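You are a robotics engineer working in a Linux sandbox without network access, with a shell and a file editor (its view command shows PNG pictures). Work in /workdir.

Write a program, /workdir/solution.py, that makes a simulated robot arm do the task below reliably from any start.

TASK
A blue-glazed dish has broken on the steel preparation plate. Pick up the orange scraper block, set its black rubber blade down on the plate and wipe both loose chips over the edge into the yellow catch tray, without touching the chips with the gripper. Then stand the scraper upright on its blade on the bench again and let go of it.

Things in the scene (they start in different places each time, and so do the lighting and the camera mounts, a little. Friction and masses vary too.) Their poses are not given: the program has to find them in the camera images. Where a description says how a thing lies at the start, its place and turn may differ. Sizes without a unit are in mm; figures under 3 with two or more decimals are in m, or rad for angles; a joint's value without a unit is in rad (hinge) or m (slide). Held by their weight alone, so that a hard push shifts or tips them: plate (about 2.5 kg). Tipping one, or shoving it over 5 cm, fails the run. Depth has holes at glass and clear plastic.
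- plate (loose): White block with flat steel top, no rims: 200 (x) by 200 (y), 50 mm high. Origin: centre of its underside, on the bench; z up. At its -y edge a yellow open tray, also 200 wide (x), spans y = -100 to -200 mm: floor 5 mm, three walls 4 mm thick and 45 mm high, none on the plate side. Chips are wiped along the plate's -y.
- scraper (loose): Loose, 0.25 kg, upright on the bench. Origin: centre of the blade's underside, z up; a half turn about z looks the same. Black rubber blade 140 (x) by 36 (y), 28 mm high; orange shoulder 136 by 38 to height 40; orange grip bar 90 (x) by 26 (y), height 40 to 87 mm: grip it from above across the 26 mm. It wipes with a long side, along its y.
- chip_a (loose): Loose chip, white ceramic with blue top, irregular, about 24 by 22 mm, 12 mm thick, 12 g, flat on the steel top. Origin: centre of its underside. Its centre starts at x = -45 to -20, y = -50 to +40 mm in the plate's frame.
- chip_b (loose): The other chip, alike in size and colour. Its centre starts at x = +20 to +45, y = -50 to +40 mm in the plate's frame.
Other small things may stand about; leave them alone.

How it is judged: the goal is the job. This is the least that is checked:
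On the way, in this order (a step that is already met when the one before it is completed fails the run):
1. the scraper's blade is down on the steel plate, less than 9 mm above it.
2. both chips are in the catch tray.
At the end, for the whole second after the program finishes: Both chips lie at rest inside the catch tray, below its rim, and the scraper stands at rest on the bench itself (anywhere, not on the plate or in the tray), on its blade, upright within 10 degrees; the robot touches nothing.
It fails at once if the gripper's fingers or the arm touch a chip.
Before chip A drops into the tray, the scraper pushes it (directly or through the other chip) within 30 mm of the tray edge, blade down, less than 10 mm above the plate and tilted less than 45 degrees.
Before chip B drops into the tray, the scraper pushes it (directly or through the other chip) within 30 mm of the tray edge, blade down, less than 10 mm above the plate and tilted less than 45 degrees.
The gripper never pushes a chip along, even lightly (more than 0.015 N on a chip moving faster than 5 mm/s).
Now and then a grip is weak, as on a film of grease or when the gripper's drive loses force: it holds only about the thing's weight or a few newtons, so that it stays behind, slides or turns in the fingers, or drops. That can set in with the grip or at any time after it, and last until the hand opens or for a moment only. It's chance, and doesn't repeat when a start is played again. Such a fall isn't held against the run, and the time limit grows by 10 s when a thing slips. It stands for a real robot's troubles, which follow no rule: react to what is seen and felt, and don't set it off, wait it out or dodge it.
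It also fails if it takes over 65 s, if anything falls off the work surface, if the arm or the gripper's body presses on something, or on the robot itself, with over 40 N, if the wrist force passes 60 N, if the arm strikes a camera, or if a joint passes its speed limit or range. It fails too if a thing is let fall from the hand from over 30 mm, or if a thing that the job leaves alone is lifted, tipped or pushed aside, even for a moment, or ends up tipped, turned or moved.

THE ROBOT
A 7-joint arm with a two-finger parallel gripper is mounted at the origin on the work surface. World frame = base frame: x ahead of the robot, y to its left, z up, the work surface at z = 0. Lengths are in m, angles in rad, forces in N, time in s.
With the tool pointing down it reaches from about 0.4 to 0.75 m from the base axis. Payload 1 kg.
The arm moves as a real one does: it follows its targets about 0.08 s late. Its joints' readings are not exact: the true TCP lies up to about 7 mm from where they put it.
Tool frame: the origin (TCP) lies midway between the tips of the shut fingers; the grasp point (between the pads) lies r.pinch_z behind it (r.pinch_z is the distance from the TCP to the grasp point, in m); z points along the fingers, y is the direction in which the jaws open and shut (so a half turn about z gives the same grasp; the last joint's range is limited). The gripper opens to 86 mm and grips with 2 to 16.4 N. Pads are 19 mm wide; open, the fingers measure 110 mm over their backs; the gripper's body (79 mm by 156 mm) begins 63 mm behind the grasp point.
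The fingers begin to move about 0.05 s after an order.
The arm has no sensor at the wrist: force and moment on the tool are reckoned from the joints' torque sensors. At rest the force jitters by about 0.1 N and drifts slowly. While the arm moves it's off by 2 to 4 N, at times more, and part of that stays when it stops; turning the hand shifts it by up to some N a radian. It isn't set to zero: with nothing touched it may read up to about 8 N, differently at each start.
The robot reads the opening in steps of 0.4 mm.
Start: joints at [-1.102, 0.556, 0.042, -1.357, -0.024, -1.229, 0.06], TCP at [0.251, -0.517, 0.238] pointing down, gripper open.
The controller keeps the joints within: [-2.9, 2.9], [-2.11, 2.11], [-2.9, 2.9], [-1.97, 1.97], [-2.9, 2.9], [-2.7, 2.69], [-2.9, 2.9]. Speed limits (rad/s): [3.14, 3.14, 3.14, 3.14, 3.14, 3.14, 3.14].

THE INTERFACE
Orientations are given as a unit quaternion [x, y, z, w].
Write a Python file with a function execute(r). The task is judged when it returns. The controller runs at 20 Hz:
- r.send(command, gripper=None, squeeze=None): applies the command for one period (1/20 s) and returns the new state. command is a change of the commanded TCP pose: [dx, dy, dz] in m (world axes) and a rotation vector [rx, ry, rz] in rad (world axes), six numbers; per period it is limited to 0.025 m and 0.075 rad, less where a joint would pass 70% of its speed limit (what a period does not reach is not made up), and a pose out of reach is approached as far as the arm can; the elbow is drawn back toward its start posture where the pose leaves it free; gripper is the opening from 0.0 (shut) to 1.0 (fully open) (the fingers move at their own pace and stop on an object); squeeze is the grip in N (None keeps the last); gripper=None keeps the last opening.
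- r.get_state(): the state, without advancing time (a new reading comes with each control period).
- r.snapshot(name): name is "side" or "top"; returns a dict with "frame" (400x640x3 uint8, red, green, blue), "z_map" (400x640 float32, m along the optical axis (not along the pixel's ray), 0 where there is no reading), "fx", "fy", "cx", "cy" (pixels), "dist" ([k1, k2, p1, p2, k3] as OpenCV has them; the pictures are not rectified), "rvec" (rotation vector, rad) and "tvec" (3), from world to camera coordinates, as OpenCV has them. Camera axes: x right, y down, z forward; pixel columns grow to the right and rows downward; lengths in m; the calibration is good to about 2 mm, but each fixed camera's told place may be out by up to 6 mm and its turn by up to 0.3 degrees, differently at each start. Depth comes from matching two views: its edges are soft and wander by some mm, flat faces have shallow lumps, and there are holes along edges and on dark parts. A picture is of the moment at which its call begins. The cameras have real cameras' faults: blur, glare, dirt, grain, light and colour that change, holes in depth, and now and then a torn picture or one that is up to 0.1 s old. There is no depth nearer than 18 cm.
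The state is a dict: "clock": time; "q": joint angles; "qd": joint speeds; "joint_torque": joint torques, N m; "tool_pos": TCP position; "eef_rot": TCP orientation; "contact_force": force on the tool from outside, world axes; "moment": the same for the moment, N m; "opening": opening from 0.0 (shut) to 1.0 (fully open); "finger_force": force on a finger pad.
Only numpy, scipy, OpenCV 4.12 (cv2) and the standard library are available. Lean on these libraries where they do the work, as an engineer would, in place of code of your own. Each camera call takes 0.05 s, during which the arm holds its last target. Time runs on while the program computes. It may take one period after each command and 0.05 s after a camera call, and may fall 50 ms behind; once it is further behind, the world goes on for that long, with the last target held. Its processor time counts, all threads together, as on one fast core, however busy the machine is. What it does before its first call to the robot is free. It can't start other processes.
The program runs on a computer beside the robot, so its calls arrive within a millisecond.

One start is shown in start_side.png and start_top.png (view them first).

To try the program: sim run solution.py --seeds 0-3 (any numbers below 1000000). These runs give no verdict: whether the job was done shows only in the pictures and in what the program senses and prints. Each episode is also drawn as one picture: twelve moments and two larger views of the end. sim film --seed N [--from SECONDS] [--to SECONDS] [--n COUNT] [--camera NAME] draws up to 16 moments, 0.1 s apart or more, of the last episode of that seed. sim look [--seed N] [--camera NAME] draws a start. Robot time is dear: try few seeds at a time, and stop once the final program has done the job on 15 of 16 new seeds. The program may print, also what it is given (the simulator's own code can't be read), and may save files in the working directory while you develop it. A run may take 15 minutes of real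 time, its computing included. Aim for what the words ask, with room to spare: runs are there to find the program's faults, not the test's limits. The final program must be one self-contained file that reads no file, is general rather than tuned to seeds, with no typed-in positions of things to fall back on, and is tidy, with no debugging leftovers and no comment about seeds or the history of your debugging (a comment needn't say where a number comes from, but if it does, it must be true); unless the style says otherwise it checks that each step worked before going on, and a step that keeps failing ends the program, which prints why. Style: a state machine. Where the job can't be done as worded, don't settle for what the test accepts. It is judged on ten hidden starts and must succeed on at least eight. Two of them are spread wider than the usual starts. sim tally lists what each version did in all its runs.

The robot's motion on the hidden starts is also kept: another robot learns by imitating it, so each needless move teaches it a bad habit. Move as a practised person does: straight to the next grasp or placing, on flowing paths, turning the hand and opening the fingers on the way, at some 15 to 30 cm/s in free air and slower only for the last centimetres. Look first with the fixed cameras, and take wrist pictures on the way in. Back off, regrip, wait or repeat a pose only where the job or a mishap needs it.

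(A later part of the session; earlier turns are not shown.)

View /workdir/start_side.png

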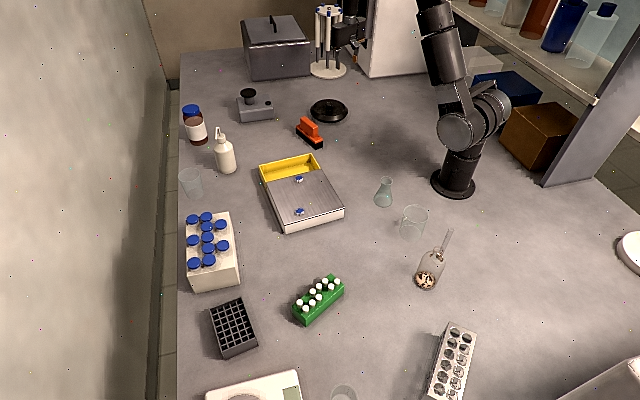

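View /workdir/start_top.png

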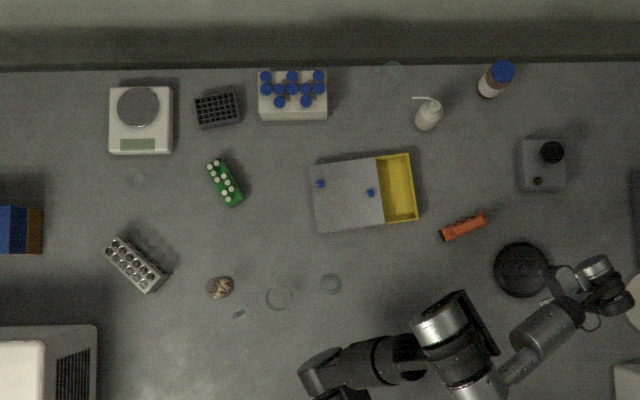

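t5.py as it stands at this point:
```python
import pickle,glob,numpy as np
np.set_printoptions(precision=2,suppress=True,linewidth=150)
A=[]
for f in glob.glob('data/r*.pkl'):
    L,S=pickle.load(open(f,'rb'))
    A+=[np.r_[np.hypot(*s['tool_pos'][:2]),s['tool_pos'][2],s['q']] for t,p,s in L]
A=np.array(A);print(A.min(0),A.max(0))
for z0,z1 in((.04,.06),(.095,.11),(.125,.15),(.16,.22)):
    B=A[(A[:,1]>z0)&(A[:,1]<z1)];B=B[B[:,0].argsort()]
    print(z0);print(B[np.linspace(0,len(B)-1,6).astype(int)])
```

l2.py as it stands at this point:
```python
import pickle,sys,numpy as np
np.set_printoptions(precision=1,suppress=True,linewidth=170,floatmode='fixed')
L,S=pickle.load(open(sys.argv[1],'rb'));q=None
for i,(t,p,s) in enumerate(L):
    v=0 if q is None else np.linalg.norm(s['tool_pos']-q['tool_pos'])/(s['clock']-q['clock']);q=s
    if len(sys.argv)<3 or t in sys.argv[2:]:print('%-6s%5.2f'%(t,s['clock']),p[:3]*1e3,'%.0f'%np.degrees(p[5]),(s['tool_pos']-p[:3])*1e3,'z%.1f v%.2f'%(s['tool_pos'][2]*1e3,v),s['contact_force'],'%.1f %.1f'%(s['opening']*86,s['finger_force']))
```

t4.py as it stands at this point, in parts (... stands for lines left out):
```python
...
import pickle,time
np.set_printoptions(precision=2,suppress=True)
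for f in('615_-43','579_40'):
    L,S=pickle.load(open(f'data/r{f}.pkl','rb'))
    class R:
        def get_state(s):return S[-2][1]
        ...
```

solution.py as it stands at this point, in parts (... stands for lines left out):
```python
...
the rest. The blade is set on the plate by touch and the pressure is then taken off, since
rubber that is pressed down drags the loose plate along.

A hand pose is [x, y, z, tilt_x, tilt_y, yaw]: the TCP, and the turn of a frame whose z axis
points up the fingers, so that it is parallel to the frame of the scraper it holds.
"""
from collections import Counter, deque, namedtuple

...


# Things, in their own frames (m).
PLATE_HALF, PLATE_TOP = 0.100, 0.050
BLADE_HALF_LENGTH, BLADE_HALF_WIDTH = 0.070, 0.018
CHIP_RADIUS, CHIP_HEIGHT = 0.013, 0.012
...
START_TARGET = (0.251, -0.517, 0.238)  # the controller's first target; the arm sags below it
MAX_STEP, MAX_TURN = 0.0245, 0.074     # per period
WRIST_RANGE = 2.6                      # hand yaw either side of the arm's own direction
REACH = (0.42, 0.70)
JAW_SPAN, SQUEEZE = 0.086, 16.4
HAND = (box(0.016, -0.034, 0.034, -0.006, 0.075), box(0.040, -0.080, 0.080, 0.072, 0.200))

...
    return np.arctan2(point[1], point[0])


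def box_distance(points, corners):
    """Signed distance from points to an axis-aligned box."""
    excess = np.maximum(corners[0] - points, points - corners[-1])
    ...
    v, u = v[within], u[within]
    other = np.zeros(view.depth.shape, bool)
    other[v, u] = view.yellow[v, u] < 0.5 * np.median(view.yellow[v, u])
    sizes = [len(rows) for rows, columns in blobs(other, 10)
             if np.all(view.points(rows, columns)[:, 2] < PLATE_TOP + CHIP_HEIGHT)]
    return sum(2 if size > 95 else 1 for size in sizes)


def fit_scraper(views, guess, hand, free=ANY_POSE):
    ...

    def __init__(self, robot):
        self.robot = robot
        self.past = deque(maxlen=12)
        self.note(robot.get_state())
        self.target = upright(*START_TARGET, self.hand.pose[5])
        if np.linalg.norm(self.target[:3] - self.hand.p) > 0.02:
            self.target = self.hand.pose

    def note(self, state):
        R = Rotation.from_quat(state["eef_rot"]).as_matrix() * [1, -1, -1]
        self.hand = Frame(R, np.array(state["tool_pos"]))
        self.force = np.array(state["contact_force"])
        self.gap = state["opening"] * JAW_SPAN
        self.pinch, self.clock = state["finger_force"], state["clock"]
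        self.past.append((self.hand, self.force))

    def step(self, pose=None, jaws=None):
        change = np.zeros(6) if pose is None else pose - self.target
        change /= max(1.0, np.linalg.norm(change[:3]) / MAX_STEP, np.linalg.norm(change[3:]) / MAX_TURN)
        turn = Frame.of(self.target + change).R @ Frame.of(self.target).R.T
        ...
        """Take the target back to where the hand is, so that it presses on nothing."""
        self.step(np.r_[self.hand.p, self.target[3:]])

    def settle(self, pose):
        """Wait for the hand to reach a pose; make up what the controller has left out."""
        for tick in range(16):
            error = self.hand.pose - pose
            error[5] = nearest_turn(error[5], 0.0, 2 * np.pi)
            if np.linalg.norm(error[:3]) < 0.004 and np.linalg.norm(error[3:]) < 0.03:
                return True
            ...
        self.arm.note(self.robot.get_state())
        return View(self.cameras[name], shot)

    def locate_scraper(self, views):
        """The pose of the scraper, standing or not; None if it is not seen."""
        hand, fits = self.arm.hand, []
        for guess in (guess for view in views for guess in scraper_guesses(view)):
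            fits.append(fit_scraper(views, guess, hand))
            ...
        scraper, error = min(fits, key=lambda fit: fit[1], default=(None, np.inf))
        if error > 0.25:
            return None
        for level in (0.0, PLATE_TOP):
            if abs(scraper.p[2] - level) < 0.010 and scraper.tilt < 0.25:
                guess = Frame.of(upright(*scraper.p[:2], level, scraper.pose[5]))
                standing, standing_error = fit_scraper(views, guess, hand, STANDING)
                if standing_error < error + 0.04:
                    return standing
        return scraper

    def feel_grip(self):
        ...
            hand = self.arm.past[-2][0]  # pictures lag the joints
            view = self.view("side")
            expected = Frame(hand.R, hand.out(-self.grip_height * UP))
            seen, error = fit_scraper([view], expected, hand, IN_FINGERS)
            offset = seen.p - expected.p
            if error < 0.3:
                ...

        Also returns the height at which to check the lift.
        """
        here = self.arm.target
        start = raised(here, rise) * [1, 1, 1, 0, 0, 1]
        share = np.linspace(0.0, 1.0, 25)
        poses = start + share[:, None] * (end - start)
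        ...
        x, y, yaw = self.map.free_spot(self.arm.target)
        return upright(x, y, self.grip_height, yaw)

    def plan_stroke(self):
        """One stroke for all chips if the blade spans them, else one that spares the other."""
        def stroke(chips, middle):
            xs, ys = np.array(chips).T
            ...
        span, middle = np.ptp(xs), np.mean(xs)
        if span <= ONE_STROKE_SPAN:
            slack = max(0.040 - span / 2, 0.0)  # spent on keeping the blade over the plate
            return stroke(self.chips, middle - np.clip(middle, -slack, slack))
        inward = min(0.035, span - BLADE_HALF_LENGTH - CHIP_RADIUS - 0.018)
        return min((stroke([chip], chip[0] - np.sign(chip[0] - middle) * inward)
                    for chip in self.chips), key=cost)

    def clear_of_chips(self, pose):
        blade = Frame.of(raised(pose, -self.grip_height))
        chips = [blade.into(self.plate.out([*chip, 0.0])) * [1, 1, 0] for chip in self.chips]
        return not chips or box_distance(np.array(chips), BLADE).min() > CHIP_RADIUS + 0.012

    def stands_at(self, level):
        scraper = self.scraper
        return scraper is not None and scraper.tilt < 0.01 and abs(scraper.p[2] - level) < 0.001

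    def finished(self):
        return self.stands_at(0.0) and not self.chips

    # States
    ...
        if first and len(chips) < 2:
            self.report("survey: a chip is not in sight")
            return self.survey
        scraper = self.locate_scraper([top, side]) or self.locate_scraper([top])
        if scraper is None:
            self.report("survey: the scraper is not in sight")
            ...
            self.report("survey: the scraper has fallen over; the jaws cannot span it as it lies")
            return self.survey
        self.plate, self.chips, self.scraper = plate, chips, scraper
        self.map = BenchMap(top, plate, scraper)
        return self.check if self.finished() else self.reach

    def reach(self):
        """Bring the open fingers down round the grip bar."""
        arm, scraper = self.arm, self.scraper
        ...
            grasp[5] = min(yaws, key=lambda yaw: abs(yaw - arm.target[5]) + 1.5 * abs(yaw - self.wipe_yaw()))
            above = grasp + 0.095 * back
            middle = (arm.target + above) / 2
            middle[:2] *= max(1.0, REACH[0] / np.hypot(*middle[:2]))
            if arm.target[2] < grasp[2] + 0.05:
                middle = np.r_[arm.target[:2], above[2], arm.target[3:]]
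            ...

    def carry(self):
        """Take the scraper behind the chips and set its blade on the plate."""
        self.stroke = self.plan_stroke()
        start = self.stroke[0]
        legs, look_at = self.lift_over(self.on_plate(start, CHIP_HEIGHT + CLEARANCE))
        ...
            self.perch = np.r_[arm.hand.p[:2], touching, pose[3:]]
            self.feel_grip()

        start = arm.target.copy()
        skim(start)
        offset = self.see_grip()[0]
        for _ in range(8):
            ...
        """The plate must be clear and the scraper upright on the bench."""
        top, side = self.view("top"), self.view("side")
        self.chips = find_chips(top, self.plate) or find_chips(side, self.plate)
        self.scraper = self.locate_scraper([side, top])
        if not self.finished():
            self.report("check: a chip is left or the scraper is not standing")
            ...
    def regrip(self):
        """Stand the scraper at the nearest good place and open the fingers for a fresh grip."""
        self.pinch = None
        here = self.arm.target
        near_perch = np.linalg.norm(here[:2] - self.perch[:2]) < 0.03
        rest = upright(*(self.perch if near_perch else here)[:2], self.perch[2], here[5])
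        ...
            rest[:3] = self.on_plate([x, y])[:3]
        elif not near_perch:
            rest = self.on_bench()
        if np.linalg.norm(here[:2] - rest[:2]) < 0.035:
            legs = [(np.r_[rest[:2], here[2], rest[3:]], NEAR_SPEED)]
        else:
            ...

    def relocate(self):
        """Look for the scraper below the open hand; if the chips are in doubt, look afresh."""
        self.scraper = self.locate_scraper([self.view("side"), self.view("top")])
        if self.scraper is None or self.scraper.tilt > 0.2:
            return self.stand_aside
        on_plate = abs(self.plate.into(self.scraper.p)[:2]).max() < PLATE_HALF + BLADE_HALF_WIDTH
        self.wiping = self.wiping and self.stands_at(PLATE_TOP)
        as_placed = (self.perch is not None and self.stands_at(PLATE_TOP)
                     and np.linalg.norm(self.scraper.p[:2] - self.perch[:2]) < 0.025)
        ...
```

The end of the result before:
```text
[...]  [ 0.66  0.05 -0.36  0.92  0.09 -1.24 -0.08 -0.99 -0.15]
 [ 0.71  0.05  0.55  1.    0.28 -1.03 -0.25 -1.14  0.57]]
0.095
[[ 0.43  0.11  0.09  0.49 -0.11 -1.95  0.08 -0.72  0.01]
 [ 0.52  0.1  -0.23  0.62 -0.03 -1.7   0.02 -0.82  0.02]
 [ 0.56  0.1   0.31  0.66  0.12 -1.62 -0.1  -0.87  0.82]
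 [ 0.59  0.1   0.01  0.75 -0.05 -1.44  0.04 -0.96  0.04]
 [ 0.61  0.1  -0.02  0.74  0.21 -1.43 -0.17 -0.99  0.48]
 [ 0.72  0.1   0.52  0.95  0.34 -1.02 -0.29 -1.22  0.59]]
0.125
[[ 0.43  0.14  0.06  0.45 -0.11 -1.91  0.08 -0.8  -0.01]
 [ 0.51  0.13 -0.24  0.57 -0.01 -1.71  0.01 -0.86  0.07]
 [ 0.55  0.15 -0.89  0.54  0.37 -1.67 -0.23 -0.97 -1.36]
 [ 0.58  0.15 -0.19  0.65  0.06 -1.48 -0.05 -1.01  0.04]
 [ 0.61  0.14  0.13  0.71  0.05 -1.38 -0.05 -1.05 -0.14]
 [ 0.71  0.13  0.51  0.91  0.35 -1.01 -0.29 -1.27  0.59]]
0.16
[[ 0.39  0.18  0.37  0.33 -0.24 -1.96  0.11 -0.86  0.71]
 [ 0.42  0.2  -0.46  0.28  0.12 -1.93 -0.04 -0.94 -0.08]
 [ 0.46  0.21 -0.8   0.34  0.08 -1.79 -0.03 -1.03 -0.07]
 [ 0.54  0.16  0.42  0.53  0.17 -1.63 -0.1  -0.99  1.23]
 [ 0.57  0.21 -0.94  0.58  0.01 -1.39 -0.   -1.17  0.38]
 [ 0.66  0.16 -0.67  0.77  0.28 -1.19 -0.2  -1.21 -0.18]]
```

```bash
cd /workdir; cat >> t5.py <<'E'
B=A[A[:,5]<-1.75]
X=np.c_[np.ones(len(B)),B[:,5]+1.95,B[:,1]-.1,(B[:,1]-.1)**2,B[:,4],B[:,4]**2]
c=np.linalg.lstsq(X,B[:,0],rcond=None)[0];np.set_printoptions(precision=3);print(c,(X@c-B[:,0]).std())
print(B[B[:,5].argsort()[:60:4]])
E
python3 t5.py | tail -16
```

```text
[ 0.441  0.335 -0.256 -1.503  0.094 -0.015] 0.0017874876196450104
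[[ 0.387  0.179  0.322  0.327 -0.232 -1.961  0.099 -0.861  0.694]
 [ 0.387  0.175  0.441  0.34  -0.247 -1.961  0.111 -0.85   0.758]
 [ 0.39   0.17   0.527  0.35  -0.236 -1.961  0.111 -0.842  0.836]
 [ 0.404  0.175  0.281  0.323 -0.072 -1.959  0.032 -0.859 -0.126]
 [ 0.402  0.179  0.202  0.314 -0.081 -1.959  0.033 -0.867 -0.137]
 [ 0.402  0.184  0.053  0.298 -0.052 -1.958  0.02  -0.881 -0.133]
 [ 0.404  0.187 -0.04   0.29  -0.016 -1.957  0.006 -0.89  -0.124]
 [ 0.393  0.166  0.58   0.361 -0.219 -1.956  0.107 -0.839  0.887]
 [ 0.433  0.05  -0.443  0.631 -0.162 -1.953  0.176 -0.574 -0.976]
 [ 0.412  0.168  0.366  0.341 -0.029 -1.952  0.015 -0.852 -0.105]
 [ 0.436  0.052 -0.447  0.626 -0.157 -1.952  0.171 -0.572 -0.972]
 [ 0.431  0.051 -0.134  0.633 -0.183 -1.952  0.198 -0.577 -0.106]
 [ 0.436  0.051 -0.446  0.629 -0.158 -1.952  0.174 -0.571 -0.975]
 [ 0.437  0.055 -0.449  0.619 -0.154 -1.951  0.166 -0.578 -0.968]
 [ 0.434  0.056 -0.138  0.62  -0.176 -1.951  0.188 -0.581 -0.097]]
```

```bash
cd /workdir; cat ed0.py - > ed.py <<'E'
rep('''A hand pose is [x, y, z, tilt_x, tilt_y, yaw]: the TCP, and the turn of a frame whose z axis
points up the fingers, so that it is parallel to the frame of the scraper it holds.
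''','''A hand pose is [x, y, z, tilt_x, tilt_y, yaw]: the TCP, and the turn of a frame that is
parallel to the held scraper's (z up, y across the jaws).
''')
rep("REACH = (0.42, 0.70)\n","REACH = (0.45, 0.70)                   # easy reach with the fingers upright, near the bench\nWRIST_LENGTH = 0.25                    # roughly, from the TCP\n")
rep("PLATE_HALF, PLATE_TOP = 0.100, 0.050","PLATE_HALF, PLATE_TOP, TRAY_FLOOR = 0.100, 0.050, 0.005")
rep('''        self.past = deque(maxlen=12)
''','''        self.past = deque(maxlen=12)
        self.lean = np.eye(3)  # the fingers' turn in the hand frame
''')
rep('''        self.hand = Frame(R, np.array(state["tool_pos"]))
''','''        self.fingers = Frame(R, np.array(state["tool_pos"]))
        self.hand = Frame(R @ self.lean.T, self.fingers.p)
''')
rep('''    def step(self, pose=None, jaws=None):
''','''    def set_lean(self, angle):
        """From now on, lean the fingers about the jaws' axis, wrist towards the hand's +x."""
        lean = Rotation.from_euler("y", angle).as_matrix()
        pose = Frame(Frame.of(self.target).R @ self.lean @ lean.T, self.target[:3]).pose
        pose[5] = nearest_turn(pose[5], self.target[5], 2 * np.pi)
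        self.target, self.lean = pose, lean
        self.note(self.robot.get_state())

    def in_reach(self, pose):
        """The pose, pushed outwards if the elbow cannot fold far enough for it."""
        wrist = Frame.of(pose).out(self.lean @ UP * WRIST_LENGTH)
        lack = np.interp(pose[2], [0.10, 0.20], [0.425, 0.385]) - np.hypot(*wrist[:2])
        return np.r_[pose[:2] * (1.0 + max(lack, 0.0) / np.hypot(*pose[:2])), pose[2:]]

    def step(self, pose=None, jaws=None):
''')
rep("else pose - self.target","else self.in_reach(pose) - self.target")
rep('''    def settle(self, pose):
        """Wait for the hand to reach a pose; make up what the controller has left out."""
        for tick in range(16):
            error = self.hand.pose - pose
''','''    def resync(self):
        """With the hand at rest: allow for steps that the controller has left out."""
        error = self.hand.p[:2] - self.target[:2]
        if np.linalg.norm(error) > 0.005:
            self.target = np.r_[self.hand.p[:2], self.target[2:]]

    def settle(self, pose):
        """Wait for the hand to reach a pose, making up what the controller has left out."""
        for tick in range(16):
            error = self.hand.pose - self.in_reach(pose)
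''')
rep("        start = arm.target.copy()\n","        arm.resync()\n        start = arm.target.copy()\n")
rep("hand, fits = self.arm.hand, []","hand, fits = self.arm.fingers, []")
rep('''fit_scraper([view], expected, hand, IN_FINGERS)''','''fit_scraper([view], expected, Frame(self.arm.fingers.R, hand.p), IN_FINGERS)''')
rep("def locate_scraper(self, views):","def locate_scraper(self, views, plate):")
rep('''        for level in (0.0, PLATE_TOP):
            if abs(scraper.p[2] - level) < 0.010 and scraper.tilt < 0.25:
                guess = Frame.of(upright(*scraper.p[:2], level, scraper.pose[5]))
                standing, standing_error = fit_scraper(views, guess, hand, STANDING)
                if standing_error < error + 0.04:
                    return standing
''','''        level = ground_level(plate, scraper.p)
        if abs(scraper.p[2] - level) < 0.012 and scraper.tilt < 0.25:
            guess = Frame.of(upright(*scraper.p[:2], level, scraper.pose[5]))
            standing, standing_error = fit_scraper(views, guess, hand, STANDING)
            if standing_error < error + 0.04:
                return standing
''')
rep("self.locate_scraper([top, side]) or self.locate_scraper([top])","self.locate_scraper([top, side], plate) or self.locate_scraper([top], plate)")
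rep("self.locate_scraper([side, top])","self.locate_scraper([side, top], self.plate)")
rep('''self.view("top")])''','''self.view("top")], self.plate)''')
rep('''def box_distance(''','''def ground_level(plate, point):
    """Height of the surface below a point: steel top, tray floor or bench."""
    x, y, _ = plate.into(point)
    if abs(x) > PLATE_HALF or not TRAY[0, 1] < y < PLATE_HALF:
        return 0.0
    return PLATE_TOP if y > -PLATE_HALF else TRAY_FLOOR


def box_distance(''')
rep('''        on_plate = abs(self.plate.into(self.scraper.p)[:2]).max() < PLATE_HALF + BLADE_HALF_WIDTH
''','''        on_plate = self.scraper.p[2] > PLATE_TOP / 2
''')
# strokes
rep('''    def plan_stroke(self):
        """One stroke for all chips if the blade spans them, else one that spares the other."""''','''    def plan_strokes(self):
        """One stroke for both chips if the blade spans them, else one each, the handier first."""''')
rep("return stroke(self.chips, middle - np.clip(middle, -slack, slack))","return [stroke(self.chips, middle - np.clip(middle, -slack, slack))]")
rep('''        return min((stroke([chip], chip[0] - np.sign(chip[0] - middle) * inward)
                    for chip in self.chips), key=cost)
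''','''        return sorted((stroke([chip], chip[0] - np.sign(chip[0] - middle) * inward)
                       for chip in self.chips), key=cost)

    def plan_lean(self):
        """A plate close to the base is reached by gripping with the wrist leaning outwards."""
        ways = [np.linspace(*map(self.on_plate, stroke), 8) for stroke in self.plan_strokes()]
        nearest = np.hypot(*np.vstack(ways)[:, :2].T).min()
        return np.clip((REACH[0] - nearest) / WRIST_LENGTH, 0.0, 0.35)
''')
rep("self.stroke = self.plan_stroke()","self.stroke = self.plan_strokes()[0]")
rep('''        self.map = BenchMap(top, plate, scraper)
''','''        self.map = BenchMap(top, plate, scraper)
        if chips:
            self.arm.set_lean(self.plan_lean())
''')
rep("REACH[0] / np.hypot(*middle[:2])","(REACH[0] - 0.02) / np.hypot(*middle[:2])")
# regrip spot
a=s.index("    def clear_of_chips");b=s.index("    def stands_at")
s=s[:a]+'''    def nearest_rest(self):
        """The nearest hand pose at which the scraper can stand clear of the chips."""
        here = self.arm.target
        inset = 0.022 - PLATE_HALF  # well inside the tray edge
        if np.linalg.norm(here[:2] - self.perch[:2]) < 0.03:
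            x, y, _ = self.plate.into(self.perch[:3])
            if ground_level(self.plate, self.perch[:3]) == PLATE_TOP:
                return np.r_[self.on_plate([x, max(y, inset)])[:3], 0.0, 0.0, here[5]]
            return upright(*self.perch[:3], here[5])
        x, y, _ = self.plate.into(here[:3])
        rests = [self.on_bench()]
        for along in np.arange(max(y, inset), PLATE_HALF - 0.012, 0.01):
            rest = np.r_[self.on_plate([np.clip(x, -0.06, 0.06), along])[:3], 0.0, 0.0, here[5]]
            chips = [Frame.of(rest).into(self.plate.out([*chip, 0.0])) * [1, 1, 0] for chip in self.chips]
            if not chips or box_distance(np.array(chips), BLADE).min() > CHIP_RADIUS + 0.012:
                rests.append(rest)
        return min(rests, key=lambda rest: np.linalg.norm(rest[:2] - here[:2]))

'''+s[b:]
a=s.index("        here = self.arm.target\n        near_perch");b=s.index("        if np.linalg.norm(here[:2] - rest[:2]) < 0.035")
s=s[:a]+"        here, rest = self.arm.target, self.nearest_rest()\n"+s[b:]
rep('''        return self.stands_at(0.0) and not self.chips''','''        return self.stands_at(0.0) and not self.chips''')
rep('''    sizes = [len(rows) for rows, columns in blobs(other, 10)
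             if np.all(view.points(rows, columns)[:, 2] < PLATE_TOP + CHIP_HEIGHT)]
    return sum(2 if size > 95 else 1 for size in sizes)
''','''    count = 0
    for v, u in blobs(other, 10):
        if np.all(view.points(v, u)[:, 2] < PLATE_TOP + CHIP_HEIGHT):
            length = max(cv2.minAreaRect(np.float32(camera.on_level(v, u, 0.015)[:, :2]))[1])
            count += 2 if length > 2.7 * CHIP_RADIUS else 1
    return count
''')
save()
E
python3 ed.py
cat > force.py <<'E'
_ps=Job.plan_strokes
def _forced(self):
    o=_ps(self)
    if self.plate.p[0]<.45 and len(self.chips)==2: o[0][:,0]=-.058
    return o
Job.plan_strokes=_forced
ONE_STROKE_SPAN=.09
E
(cat solution.py harness.py force.py) > dev.py; sim run dev.py --seeds 6,0 2>&1 || sim run dev.py --seeds 6
```

```text
seed 6: ran (15.2 s, 0.1 s of it while the program computed)
  peaks (forces smoothed over 0.04 s; joint_speed as a share of its limit): {'wrist_N': 6.73, 'joint_speed': 0.28}
  printed:
       plate [ 0.44   0.071 -0.08 ] scraper [0.512 0.452 0.    0.    0.    2.674] chips [  1. -18.  39. -55.]
       look 5.35 [3.3 4.1 2.7] tilt 1.0 err 0.02
       look 7.35 [ 1.8  2.  -2.4] tilt 0.4 err 0.04
       look 8.55 [ 4.2  1.5 -0.3] tilt 0.7 err 0.04
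       look 8.95 [4.  0.9 6.4] tilt 0.2 err 0.03
       look 10.15 [ 2.4  1.3 -2.5] tilt 0.3 err 0.07
       look 11.20 [ 1.8  2.4 -0.8] tilt 0.5 err 0.07
       look 11.60 [3.3 0.5 6. ] tilt 0.6 err 0.02
     13.8 s  done: plate clear, 2 of 2 chips seen in the tray, scraper upright on the bench
       plate moved [ 3.3 -1.5  0. ] 440_71
seed 0: ran (14.41 s, 0.11 s of it while the program computed)
  peaks (forces smoothed over 0.04 s; joint_speed as a share of its limit): {'wrist_N': 5.67, 'joint_speed': 0.18}
  printed:
       plate [ 0.513  0.103 -0.341] scraper [ 0.425 -0.245  0.     0.     0.     2.105] chips [-71.  39.  32. -16.]
       look 2.91 [ 6.4 -2.   6.8] tilt 0.6 err 0.03
       look 5.11 [ 2.1 -0.6 -0.9] tilt 0.6 err 0.10
       look 6.46 [ 1.9 -0.8 -1. ] tilt 0.4 err 0.04
       look 6.86 [2.5 0.  0.4] tilt 0.6 err 0.02
       look 8.46 [ 3.9 -0.4 -0.8] tilt 0.1 err 0.03
       look 10.36 [ 3.4  0.  -2.1] tilt 0.7 err 0.03
       look 10.76 [ 5.7 -0.7  6. ] tilt 0.7 err 0.02
     13.1 s  done: plate clear, 2 of 2 chips seen in the tray, scraper upright on the bench
       plate moved [-3.3 -0.1  0. ] 512_103
seed 0 drawn, picture: /workdir/pics/film_34_0.png
seed 6 drawn, picture: /workdir/pics/film_34_6.png
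2 run
```

View /workdir/pics/film_34_6.png

```bash
cd /workdir; python3 - <<'E'
import pickle,numpy as np
for f in ('440_71','512_103'):
    L,S=pickle.load(open(f'data/r{f}.pkl','rb'))
    print(min(s['q'][3] for _,_,s in L),min(np.hypot(*s['tool_pos'][:2]) for t,_,s in L if t=='wipe'))
E
python3 l2.py data/r512_103.pkl | awk '$2>6.3 && $2<9'; cat solution.py | sed -n '/^class Job/,$p'
```

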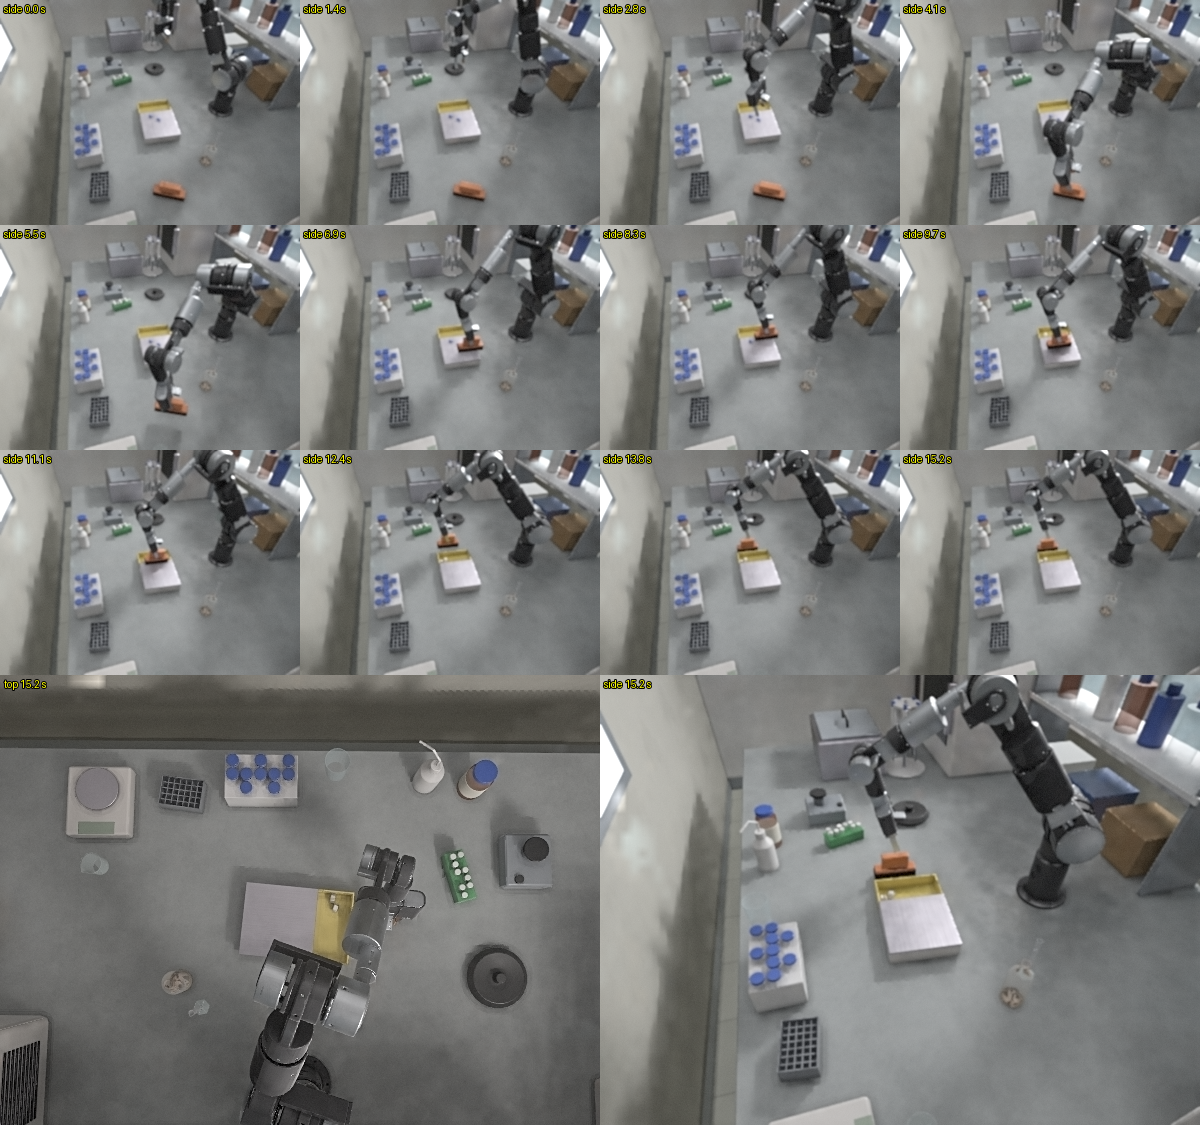

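```text
-1.887019482795237 0.3744046958514116
-1.8095415292174615 0.4505342722276027
wipe   6.31 [509.7   9.9 103.0] -20 [0.8 0.8 0.9] z103.9 v0.13 [-5.4 -0.4 -2.7] 26.2 16.2
wipe   6.36 [509.6   9.6 102.9] -20 [-0.2 -2.5  0.9] z103.8 v0.08 [-4.2 -0.5 -2.9] 26.2 16.1
wipe   6.41 [509.6   9.6 103.0] -20 [-0.2 -2.8  0.7] z103.7 v0.01 [-4.0 -0.5 -2.6] 26.2 16.2
carry  6.51 [509.6   9.6 104.1] -20 [-0.0  0.1 -0.4] z103.7 v0.03 [-4.8  1.1 -2.2] 26.2 16.2
carry  6.56 [509.6   9.6 107.5] -20 [-0.1 -1.0 -3.8] z103.7 v0.02 [-4.6  0.3 -3.2] 26.2 16.2
carry  6.61 [509.6   9.6 113.1] -20 [-1.5 -2.3 -8.3] z104.8 v0.04 [-3.7 -0.1 -4.3] 26.2 16.2
carry  6.66 [509.6   9.6 120.8] -20 [ -4.7  -2.4 -12.0] z108.8 v0.10 [-5.4  0.9 -4.4] 26.2 16.2
carry  6.71 [509.6   9.6 128.8] -20 [ -4.8  -1.7 -13.1] z115.7 v0.14 [-5.0  1.1 -4.8] 26.2 16.2
carry  6.76 [509.6   9.9 136.7] -20 [ -2.5  -1.4 -12.0] z124.7 v0.19 [-5.7  0.7 -3.5] 26.2 16.2
carry  6.81 [509.6  10.7 143.0] -20 [-1.3 -1.9 -9.3] z133.7 v0.18 [-5.2  0.3 -3.1] 26.2 16.2
carry  6.91 [509.7  12.0 146.8] -20 [ 0.2 -2.7 -1.6] z145.2 v0.12 [-4.6  0.5 -0.6] 26.2 16.2
carry  6.96 [509.7  14.1 147.6] -20 [-0.2 -3.8 -1.4] z146.2 v0.03 [-4.7 -0.1 -2.8] 26.2 16.2
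carry  7.01 [509.7  18.1 147.2] -20 [-1.9 -6.3 -0.2] z147.1 v0.05 [-6.1 -0.9 -3.6] 26.2 16.2
carry  7.06 [509.8  24.3 146.7] -20 [-1.4 -9.8  0.9] z147.6 v0.06 [-5.4 -1.0 -2.9] 26.2 16.2
carry  7.11 [509.9  32.7 146.0] -20 [ -0.9 -13.1   1.6] z147.5 v0.10 [-4.8 -0.7 -2.9] 26.2 16.2
carry  7.16 [510.0  43.4 145.0] -20 [ -1.7 -16.1   2.7] z147.7 v0.15 [-4.8 -1.6 -2.2] 26.2 16.2
carry  7.21 [510.2  56.4 143.9] -20 [ -1.5 -18.9   4.0] z147.9 v0.20 [-4.6 -0.4 -3.9] 26.2 16.2
carry  7.26 [510.3  70.3 142.7] -20 [ -0.8 -21.0   5.3] z148.0 v0.24 [-4.3 -0.7 -3.3] 26.2 16.2
carry  7.31 [510.5  84.3 141.5] -20 [ -0.6 -22.0   6.1] z147.6 v0.26 [-4.3 -1.6 -3.2] 26.2 16.2
carry  7.36 [510.7  98.2 140.3] -20 [ -0.6 -22.1   6.1] z146.5 v0.28 [-4.9 -0.2 -2.9] 26.2 16.2
carry  7.41 [510.8 112.2 139.1] -20 [ -0.8 -21.8   6.0] z145.1 v0.29 [-4.5 -0.6 -3.4] 26.2 16.2
carry  7.46 [511.0 126.1 137.9] -20 [ -0.8 -21.5   6.0] z143.9 v0.29 [-4.4 -0.3 -3.4] 26.2 16.2
carry  7.51 [511.2 140.1 136.7] -20 [ -0.7 -21.3   6.0] z142.7 v0.28 [-4.3  1.3 -2.8] 26.2 16.2
carry  7.56 [511.3 153.9 135.5] -20 [ -0.4 -21.2   5.9] z141.4 v0.28 [-4.6  0.5 -2.3] 26.2 16.2
carry  7.61 [511.5 165.9 134.5] -20 [  0.0 -19.2   5.7] z140.2 v0.28 [-4.7  0.1 -3.0] 26.2 16.2
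carry  7.66 [511.6 175.6 133.7] -20 [  0.4 -15.3   5.3] z138.9 v0.28 [-3.7  0.7 -3.1] 26.2 16.2
carry  7.71 [511.7 183.1 133.0] -20 [  0.1 -10.9   4.9] z137.9 v0.24 [-4.5  1.5 -3.9] 26.2 16.2
carry  7.76 [511.7 188.4 131.9] -20 [-0.2 -7.2  5.2] z137.0 v0.18 [-4.2  1.5 -2.9] 26.2 16.2
carry  7.81 [511.8 191.5 127.9] -20 [ 0.0 -4.4  8.0] z135.9 v0.12 [-4.2  0.8 -2.5] 26.2 16.2
carry  7.86 [511.8 192.7 120.8] -20 [ 0.3 -2.1 12.6] z133.4 v0.09 [-4.0  0.2 -0.2] 26.2 16.2
carry  7.91 [511.8 192.7 114.0] -20 [ 1.2 -0.1 13.7] z127.7 v0.12 [-4.5  0.3 -1.9] 26.2 16.2
carry  7.96 [511.8 192.7 109.4] -20 [ 3.4  1.3 10.7] z120.2 v0.16 [-4.5  0.3 -2.8] 26.2 16.2
carry  8.01 [511.8 192.7 107.1] -20 [2.7 0.7 6.0] z113.1 v0.14 [-4.0  0.6 -3.2] 26.2 16.2
carry  8.06 [511.8 192.7 105.8] -20 [ 0.3 -0.4  2.4] z108.2 v0.11 [-4.2 -0.1 -3.9] 26.2 16.2
carry  8.11 [511.8 192.7 104.6] -20 [-0.2  0.1  1.4] z106.0 v0.05 [-4.2  0.5 -3.6] 26.2 16.2
carry  8.16 [511.8 192.7 103.3] -20 [0.8 1.2 2.2] z105.5 v0.03 [-3.9  0.6 -2.8] 26.2 16.2
carry  8.21 [511.8 192.7 102.1] -20 [1.5 1.6 3.0] z105.1 v0.02 [-4.4  0.4 -1.8] 26.2 16.2
carry  8.26 [511.8 192.7 100.8] -20 [1.3 1.1 3.2] z104.0 v0.02 [-4.5  0.0 -2.1] 26.2 16.2
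carry  8.31 [511.8 192.7  99.6] -20 [0.9 0.2 2.9] z102.4 v0.04 [-5.5 -0.1 -1.6] 26.2 16.2
carry  8.36 [511.8 192.7  98.3] -20 [ 0.9 -0.2  3.1] z101.4 v0.02 [-5.8 -1.3  2.5] 26.2 16.2
wipe   8.41 [511.8 192.7 103.8] -20 [ 0.9 -0.2 -2.4] z101.4 v0.00 [-6.0 -0.7  4.3] 26.2 16.2
wipe   8.51 [511.8 192.7 103.8] -20 [ 0.9 -0.2 -2.4] z101.4 v0.00 [-3.2 -0.0  2.0] 26.2 16.2
wipe   8.56 [511.8 192.7 103.8] -20 [ 0.7 -0.3 -2.4] z101.4 v0.00 [-2.7  0.3  1.7] 26.2 16.2
wipe   8.61 [511.8 192.7 103.8] -20 [ 0.1 -0.3 -2.3] z101.5 v0.01 [-3.0 -0.4  0.8] 26.2 16.2
wipe   8.66 [511.8 192.7 103.8] -20 [-0.4 -0.4 -2.3] z101.5 v0.01 [-3.3 -0.3  0.6] 26.2 16.2
wipe   8.71 [511.8 192.7 103.8] -20 [-0.7 -0.4 -2.3] z101.5 v0.01 [-3.1 -0.2  0.5] 26.2 16.2
wipe   8.76 [511.8 192.7 103.8] -20 [-1.1 -0.5 -2.3] z101.5 v0.01 [-2.9  0.2  0.0] 26.2 16.2
wipe   8.81 [511.8 192.7 103.8] -20 [-1.7 -0.6 -2.3] z101.5 v0.01 [-3.4  0.2 -1.2] 26.2 16.2
wipe   8.86 [511.2 191.7 103.8] -20 [-2.2  0.1 -2.2] z101.6 v0.02 [-4.5  0.1 -1.9] 26.2 16.2
wipe   8.91 [509.7 188.8 103.7] -20 [-0.9  3.0 -1.9] z101.9 v0.01 [-4.8  0.3 -2.9] 26.2 16.2
wipe   8.96 [507.0 183.8 103.6] -20 [ 2.0  7.2 -0.8] z102.8 v0.02 [-4.8 -0.1 -2.5] 26.2 16.2
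class Job:
    """Each state does one step, checks it, and returns the next state."""

    TRIES = {"survey": 8, "reach": 7, "grip": 8, "carry": 7, "regrip": 4, "check": 3}

    def __init__(self, robot):
        self.robot, self.arm = robot, Arm(robot)
        self.cameras = {}
        self.plate = self.scraper = self.map = None
        self.chips = []     # those still on the plate, in its frame
        self.stroke = None  # the blade's middle at its start and end, in the plate's frame
        self.holding = self.wiping = False
        self.pinch = None   # the pads' force when the grip was taken, while it is trusted
        self.perch = None   # the latest hand pose at which the held scraper could stand
        self.grip_height = GRIP_HEIGHT  # as the joints read it

    def run(self):
        state, visits = self.survey, Counter()
        while state is not None:
            name = state.__name__
            visits[name] += 1
            if visits[name] > self.TRIES.get(name, np.inf):
                raise GiveUp(f"the step '{name}' keeps failing")
            try:
                state = state()
            except Mishap as mishap:
                self.report(f"{name}: {mishap}")
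                state = self.regrip if self.holding else self.back_off

    def report(self, text):
        print(f"{self.arm.clock:5.1f} s  {text}")

    # Sensing

    def view(self, name):
        shot = self.robot.snapshot(name)
        if name not in self.cameras:
            self.cameras[name] = Camera(shot)
        self.arm.note(self.robot.get_state())
        return View(self.cameras[name], shot)

    def locate_scraper(self, views, plate):
        """The pose of the scraper, standing or not; None if it is not seen."""
        hand, fits = self.arm.fingers, []
        for guess in (guess for view in views for guess in scraper_guesses(view)):
            fits.append(fit_scraper(views, guess, hand))
            if fits[-1][1] < 0.12 and fits[-1][0].tilt < 0.2:
                break
        scraper, error = min(fits, key=lambda fit: fit[1], default=(None, np.inf))
        if error > 0.25:
            return None
        level = ground_level(plate, scraper.p)
        if abs(scraper.p[2] - level) < 0.012 and scraper.tilt < 0.25:
            guess = Frame.of(upright(*scraper.p[:2], level, scraper.pose[5]))
            standing, standing_error = fit_scraper(views, guess, hand, STANDING)
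            if standing_error < error + 0.04:
                return standing
        return scraper

    def feel_grip(self):
        """Raise a Mishap if the fingers have come empty, or if the pads' force has sagged."""
        if not self.holding:
            return
        if self.arm.gap < 0.018:
            self.holding = False
            raise Mishap("the scraper has left the fingers")
        if self.pinch is not None and (self.arm.pinch < 0.87 * self.pinch or self.arm.gap > 0.033):
            raise Mishap("the grip has gone weak")

    def see_grip(self):
        """Check by camera that the scraper has not slid or turned.

        Returns where the blade is seen against where the joints put it, and the picture.
        """
        for attempt in range(3):
            for _ in range(2 if attempt else 0):  # in doubt, look again with the hand at rest
                self.arm.step()
            self.feel_grip()
            hand = self.arm.past[-2][0]  # pictures lag the joints
            view = self.view("side")
            expected = Frame(hand.R, hand.out(-self.grip_height * UP))
            seen, error = fit_scraper([view], expected, Frame(self.arm.fingers.R, hand.p), IN_FINGERS)
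            offset = seen.p - expected.p
            if error < 0.3:
                if offset[2] > -0.010 and np.linalg.norm(offset) < 0.025 and seen.tilt < 0.15:
                    return offset, view
                if attempt:
                    break
        raise Mishap("the scraper has moved in the fingers")

    # Moving

    def follow(self, legs, jaws=None, look_at=None, contact=None, limit=KNOCK):
        """Move along the legs, watching the grip and the force.

        `look_at`: TCP height at which a lift is checked by camera on the way.
        `contact`: TCP height at which the path's end should set the blade down; the move
        then stops, and returns True, as soon as the blade is felt to touch.
        """
        arm = self.arm
        poses = trajectory(arm.target, legs)
        for pose in poses:
            arm.step(pose, jaws)
            self.feel_grip()
            jolt, z = arm.jolt(), arm.hand.p[2]
            if contact is not None and np.linalg.norm(pose[:2] - poses[-1, :2]) < 0.004:
                if look_at is None and jolt[2] > (LIGHT_TOUCH if z < contact + 0.002 else FIRM_TOUCH):
                    return True
            if np.linalg.norm(jolt) > limit:
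                arm.yield_to_contact()
                raise Mishap("unexpected contact")
            if look_at is not None and z > look_at:
                look_at = None
                self.see_grip()
        return False

    def lift_over(self, end, rise=0.045):
        """Legs that lift the scraper and arch it over whatever stands on the way to a pose.

        Also returns the height at which to check the lift.
        """
        here = self.arm.target
        start = raised(here, rise) * [1, 1, 1, 0, 0, 1]
        share = np.linspace(0.0, 1.0, 25)
        poses = start + share[:, None] * (end - start)
        needed = self.map.under(self.map.heights, poses[:, :2], poses[:, 5]).max(axis=1)
        poses[:, 2] = np.maximum(poses[:, 2], needed + CLEARANCE + self.grip_height)
        outline = np.r_[np.c_[share, poses[:, 2]], [[0.0, -1.0], [1.0, -1.0]]]
        corners = np.sort(cv2.convexHull(outline.astype(np.float32), returnPoints=False)[:, 0])
        legs = [(poses[i], FREE_SPEED if i else NEAR_SPEED) for i in corners if i < len(share)]
        return legs, here[2] + 0.025

    def lower(self, legs, rest, look_at=None, speed=NEAR_SPEED, limit=KNOCK):
        """Follow the legs, then go down to the pose `rest` until the blade touches."""
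        down = [(raised(rest, ENTRY), speed), (raised(rest, -0.009), TOUCH_SPEED)]
        touched = self.follow(legs + down, look_at=look_at, contact=rest[2], limit=limit)
        self.perch = rest
        if not touched:
            raise Mishap("the blade was not felt to touch")

    def let_go(self):
        arm, self.holding = self.arm, False
        unloaded = raised(arm.target, max(arm.hand.p[2] - arm.target[2], 0.0))
        for _ in range(12):
            arm.step(unloaded, JAW_OPEN)
            if arm.gap > 0.05:
                return
        raise GiveUp("the fingers do not open")

    # Planning

    def wipe_yaw(self):
        return nearest_turn(self.plate.pose[5], azimuth(self.plate.p))

    def on_plate(self, xy, height=0.0):
        """The hand pose that holds the blade's middle at a place over the plate."""
        return upright(*self.plate.out([*xy, PLATE_TOP + height + self.grip_height]), self.wipe_yaw())

    def on_bench(self):
        """The hand pose that stands the scraper on the nearest free piece of bench."""
        x, y, yaw = self.map.free_spot(self.arm.target)
        return upright(x, y, self.grip_height, yaw)

    def plan_strokes(self):
        """One stroke for both chips if the blade spans them, else one each, the handier first."""
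        def stroke(chips, middle):
            xs, ys = np.array(chips).T
            start_y = ys.max() + CHIP_RADIUS + LANDING_GAP + BLADE_HALF_WIDTH
            drift = np.clip(0.0, -0.072 - xs.min(), 0.072 - xs.max())  # away from the tray's walls
            end_y = -PLATE_HALF - OVERRUN + BLADE_HALF_WIDTH
            return np.array([[middle, start_y], [middle + drift, end_y]])

        def cost(option):
            poses = np.linspace(self.on_plate(option[0]), self.on_plate(option[1]), 8)
            tallest = self.map.under(self.map.clutter, poses[:, :2], poses[:, 5]).max()
            return (tallest > PLATE_TOP - 0.01) + np.linalg.norm(poses[0, :2] - self.arm.hand.p[:2])

        xs = [chip[0] for chip in self.chips]
        span, middle = np.ptp(xs), np.mean(xs)
        if span <= ONE_STROKE_SPAN:
            slack = max(0.040 - span / 2, 0.0)  # spent on keeping the blade over the plate
            return [stroke(self.chips, middle - np.clip(middle, -slack, slack))]
        inward = min(0.035, span - BLADE_HALF_LENGTH - CHIP_RADIUS - 0.018)
        return sorted((stroke([chip], chip[0] - np.sign(chip[0] - middle) * inward)
                       for chip in self.chips), key=cost)

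    def plan_lean(self):
        """A plate close to the base is reached by gripping with the wrist leaning outwards."""
        ways = [np.linspace(*map(self.on_plate, stroke), 8) for stroke in self.plan_strokes()]
        nearest = np.hypot(*np.vstack(ways)[:, :2].T).min()
        return np.clip((REACH[0] - nearest) / WRIST_LENGTH, 0.0, 0.35)

    def nearest_rest(self):
        """The nearest hand pose at which the scraper can stand clear of the chips."""
        here = self.arm.target
        inset = 0.022 - PLATE_HALF  # well inside the tray edge
        if np.linalg.norm(here[:2] - self.perch[:2]) < 0.03:
            x, y, _ = self.plate.into(self.perch[:3])
            if ground_level(self.plate, self.perch[:3]) == PLATE_TOP:
                return np.r_[self.on_plate([x, max(y, inset)])[:3], 0.0, 0.0, here[5]]
            return upright(*self.perch[:3], here[5])
        x, y, _ = self.plate.into(here[:3])
        rests = [self.on_bench()]
        for along in np.arange(max(y, inset), PLATE_HALF - 0.012, 0.01):
            rest = np.r_[self.on_plate([np.clip(x, -0.06, 0.06), along])[:3], 0.0, 0.0, here[5]]
            chips = [Frame.of(rest).into(self.plate.out([*chip, 0.0])) * [1, 1, 0] for chip in self.chips]
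            if not chips or box_distance(np.array(chips), BLADE).min() > CHIP_RADIUS + 0.012:
                rests.append(rest)
        return min(rests, key=lambda rest: np.linalg.norm(rest[:2] - here[:2]))

    def stands_at(self, level):
        scraper = self.scraper
        return scraper is not None and scraper.tilt < 0.01 and abs(scraper.p[2] - level) < 0.001

    def finished(self):
        return self.stands_at(0.0) and not self.chips

    # States

    def survey(self):
        """Find everything, with the arm out of the cameras' way."""
        first = self.map is None
        top, side = self.view("top"), self.view("side")
        plate = find_plate(top)
        if plate is None:
            self.report("survey: the tray is not in sight")
            return self.survey
        other = fit_plate(side, plate) if first else None
        if other is not None:  # split the two cameras' disagreement evenly
            half = (other.out(TRAY).mean(axis=0) - plate.out(TRAY).mean(axis=0)) / 2
            top.camera.origin += half
            side.camera.origin -= half
            plate = Frame(plate.R, plate.p + half)
        chips = max(find_chips(top, plate), find_chips(side, plate), key=len)
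        if first and len(chips) < 2:
            self.report("survey: a chip is not in sight")
            return self.survey
        scraper = self.locate_scraper([top, side], plate) or self.locate_scraper([top], plate)
        if scraper is None:
            self.report("survey: the scraper is not in sight")
            return self.survey
        if scraper.tilt > GRIPPABLE_TILT:
            self.report("survey: the scraper has fallen over; the jaws cannot span it as it lies")
            return self.survey
        self.plate, self.chips, self.scraper = plate, chips, scraper
        self.map = BenchMap(top, plate, scraper)
        if chips:
            self.arm.set_lean(self.plan_lean())
        return self.check if self.finished() else self.reach

    def reach(self):
        """Bring the open fingers down round the grip bar."""
        arm, scraper = self.arm, self.scraper
        grasp = Frame(scraper.R, scraper.out(GRIP_HEIGHT * UP)).pose
        yaws = nearest_turn(grasp[5], azimuth(grasp)) + np.pi * np.array([-1, 0, 1])
        yaws = yaws[abs(yaws - azimuth(grasp)) < WRIST_RANGE]
        grasp[5] = min(yaws, key=lambda yaw: abs(yaw - arm.target[5]))
        back = np.r_[scraper.R[:, 2], 0.0, 0.0, 0.0]
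        legs = [(grasp, NEAR_SPEED)]
        if np.linalg.norm(arm.target[:2] - grasp[:2]) > 0.015 or abs(arm.target[5] - grasp[5]) > 0.25:
            grasp[5] = min(yaws, key=lambda yaw: abs(yaw - arm.target[5]) + 1.5 * abs(yaw - self.wipe_yaw()))
            above = grasp + 0.095 * back
            middle = (arm.target + above) / 2
            middle[:2] *= max(1.0, (REACH[0] - 0.02) / np.hypot(*middle[:2]))
            if arm.target[2] < grasp[2] + 0.05:
                middle = np.r_[arm.target[:2], above[2], arm.target[3:]]
            legs = [(pose, FREE_SPEED) for pose in (middle, above, grasp + 0.03 * back)] + legs
        self.follow(legs, jaws=JAW_OPEN)
        if not arm.settle(grasp):
            raise Mishap("the hand has not arrived")
        return self.grip

    def grip(self):
        arm, firm = self.arm, 0
        for _ in range(14):
            arm.step(jaws=0.0)
            firm = firm + 1 if arm.pinch > 0.7 * SQUEEZE else 0
            if firm == 2:
                break
        if not 0.022 < arm.gap < 0.033:
            raise Mishap("the fingers have not closed on the bar")
        if firm < 2:
            self.report("grip: the grip is weak")
            self.let_go()
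            return self.grip
        self.holding, self.perch, self.pinch = True, arm.target, min(arm.pinch, SQUEEZE)
        self.grip_height = self.scraper.into(arm.hand.p)[2] if self.scraper.tilt < 0.01 else GRIP_HEIGHT
        if self.wiping:
            return self.resume
        return self.carry if self.chips else self.stow

    def carry(self):
        """Take the scraper behind the chips and set its blade on the plate."""
        self.stroke = self.plan_strokes()[0]
        start = self.stroke[0]
        legs, look_at = self.lift_over(self.on_plate(start, CHIP_HEIGHT + CLEARANCE))
        if start[1] - BLADE_HALF_WIDTH > PLATE_HALF - 0.015:
            self.follow(legs + [(self.on_plate(start, ENTRY), NEAR_SPEED)], look_at=look_at)
            return self.enter
        self.lower(legs, self.on_plate(start), look_at)
        return self.wipe

    def enter(self):
        """There is no room behind the chip: come in level over the back edge, then set down."""
        self.see_grip()
        inside = self.on_plate([self.stroke[0, 0], PLATE_HALF - 0.012])
        self.lower([], inside, speed=CAREFUL_SPEED, limit=FIRM_TOUCH)
        return self.wipe

    def resume(self):
        """Take up an interrupted stroke where the scraper stands."""
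        rest = np.r_[self.arm.target[:2], PLATE_TOP + self.grip_height, 0.0, 0.0, self.arm.target[5]]
        self.follow([(raised(rest, ENTRY), CAREFUL_SPEED)])
        self.lower([], rest, speed=TOUCH_SPEED)
        return self.wipe

    def wipe(self):
        """Take the pressure off the blade and draw it to the tray."""
        arm = self.arm
        unloaded, touching = arm.usual_force(), arm.hand.p[2]
        if touching > self.perch[2] + 0.007:
            raise Mishap("the blade has landed too high")
        self.wiping = True
        level = touching + SKIM

        def skim(pose):
            """Hold the TCP at `level` as it is measured, against the joints' friction."""
            lift = np.clip(0.6 * (level - arm.hand.p[2]), -0.002, 0.002)
            arm.step(np.r_[pose[:2], level + lift, pose[3:]])
            self.perch = np.r_[arm.hand.p[:2], touching, pose[3:]]
            self.feel_grip()

        arm.resync()
        start = arm.target.copy()
        skim(start)
        offset = self.see_grip()[0]
        for _ in range(8):
            if arm.force[2] - unloaded[2] < LIGHT_TOUCH:
                break
            skim(start)
        first, last = (self.on_plate(xy) - np.r_[offset[:2], 0.0, 0.0, 0.0, 0.0] for xy in self.stroke)
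        start[2] = first[2]
        ahead = (last - first) / np.linalg.norm(last - first)
        remaining = (last - start) @ ahead
        legs = [(last - (remaining - 0.025) * ahead, WIPE_SPEED)] if remaining > 0.04 else []
        stuck = 0
        for pose in [*trajectory(start, legs + [(last, WIPE_SPEED)]), last]:
            skim(pose)
            rub = arm.force - unloaded
            if rub[2] > 3.5:
                level = min(level + 0.0004, touching + 0.005)
            stuck = stuck + 1 if -rub @ ahead[:3] > FIRM_TOUCH else 0
            if stuck > 3:
                arm.yield_to_contact()
                raise Mishap("the blade is stuck")
        self.chips = find_chips(self.see_grip()[1], self.plate)
        self.wiping = False
        return self.carry if self.chips else self.stow

    def stow(self):
        """Stand the scraper on the bench and let go."""
        rest = self.on_bench()
        legs, look_at = self.lift_over(raised(rest, 0.04))
        self.lower(legs, rest, look_at)
        self.let_go()
        return self.withdraw

    def withdraw(self):
        """Draw the open fingers up, clear of the bar."""
        rise = BAR[-1, 2] + 0.04 - self.arm.target[2]
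        if rise > 0.005:
            self.follow([(raised(self.arm.target, rise), FREE_SPEED)])
        return self.check

    def check(self):
        """The plate must be clear and the scraper upright on the bench."""
        top, side = self.view("top"), self.view("side")
        self.chips = find_chips(top, self.plate) or find_chips(side, self.plate)
        self.scraper = self.locate_scraper([side, top], self.plate)
        if not self.finished():
            self.report("check: a chip is left or the scraper is not standing")
            return self.stand_aside
        self.report(f"done: plate clear, {count_in_tray(top, self.plate)} of 2 chips seen in the tray, "
                    "scraper upright on the bench")
        return None

    def regrip(self):
        """Stand the scraper at the nearest good place and open the fingers for a fresh grip."""
        self.pinch = None
        here, rest = self.arm.target, self.nearest_rest()
        if np.linalg.norm(here[:2] - rest[:2]) < 0.035:
            legs = [(np.r_[rest[:2], here[2], rest[3:]], NEAR_SPEED)]
        else:
            legs = self.lift_over(raised(rest, 0.05), rise=0.01)[0]
        self.follow(legs + [(raised(rest, -0.001), CAREFUL_SPEED)], contact=rest[2])
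        self.let_go()
        return self.relocate

    def relocate(self):
        """Look for the scraper below the open hand; if the chips are in doubt, look afresh."""
        self.scraper = self.locate_scraper([self.view("side"), self.view("top")], self.plate)
        if self.scraper is None or self.scraper.tilt > 0.2:
            return self.stand_aside
        on_plate = self.scraper.p[2] > PLATE_TOP / 2
        self.wiping = self.wiping and self.stands_at(PLATE_TOP)
        as_placed = (self.perch is not None and self.stands_at(PLATE_TOP)
                     and np.linalg.norm(self.scraper.p[:2] - self.perch[:2]) < 0.025)
        if on_plate and self.chips and not (self.wiping or as_placed):
            return self.stand_aside
        return self.withdraw if self.finished() else self.reach

    def back_off(self):
        """Open the fingers and draw them clear of whatever is below."""
        self.let_go()
        self.follow([(raised(self.arm.target, 0.03), NEAR_SPEED)], limit=np.inf)
        return self.relocate

    def stand_aside(self):
        """Swing the arm out of the cameras' view of plate and scraper."""
        self.wiping = False
        here = self.arm.target
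        angle = min(azimuth(here), azimuth(self.plate.out(TRAY.mean(axis=0)))) - 0.5
        angle = max(angle, azimuth(START_TARGET))
        aside = upright(0.52 * np.cos(angle), 0.52 * np.sin(angle), START_TARGET[2],
                        np.clip(here[5], angle - 2.0, angle + 2.0))
        self.follow([(np.r_[here[:2], max(here[2], 0.21), here[3:]], FREE_SPEED), (aside, FREE_SPEED)])
        return self.survey


def execute(r):
    try:
        Job(r).run()
    except GiveUp as reason:
        print(f"gave up: {reason}")
```

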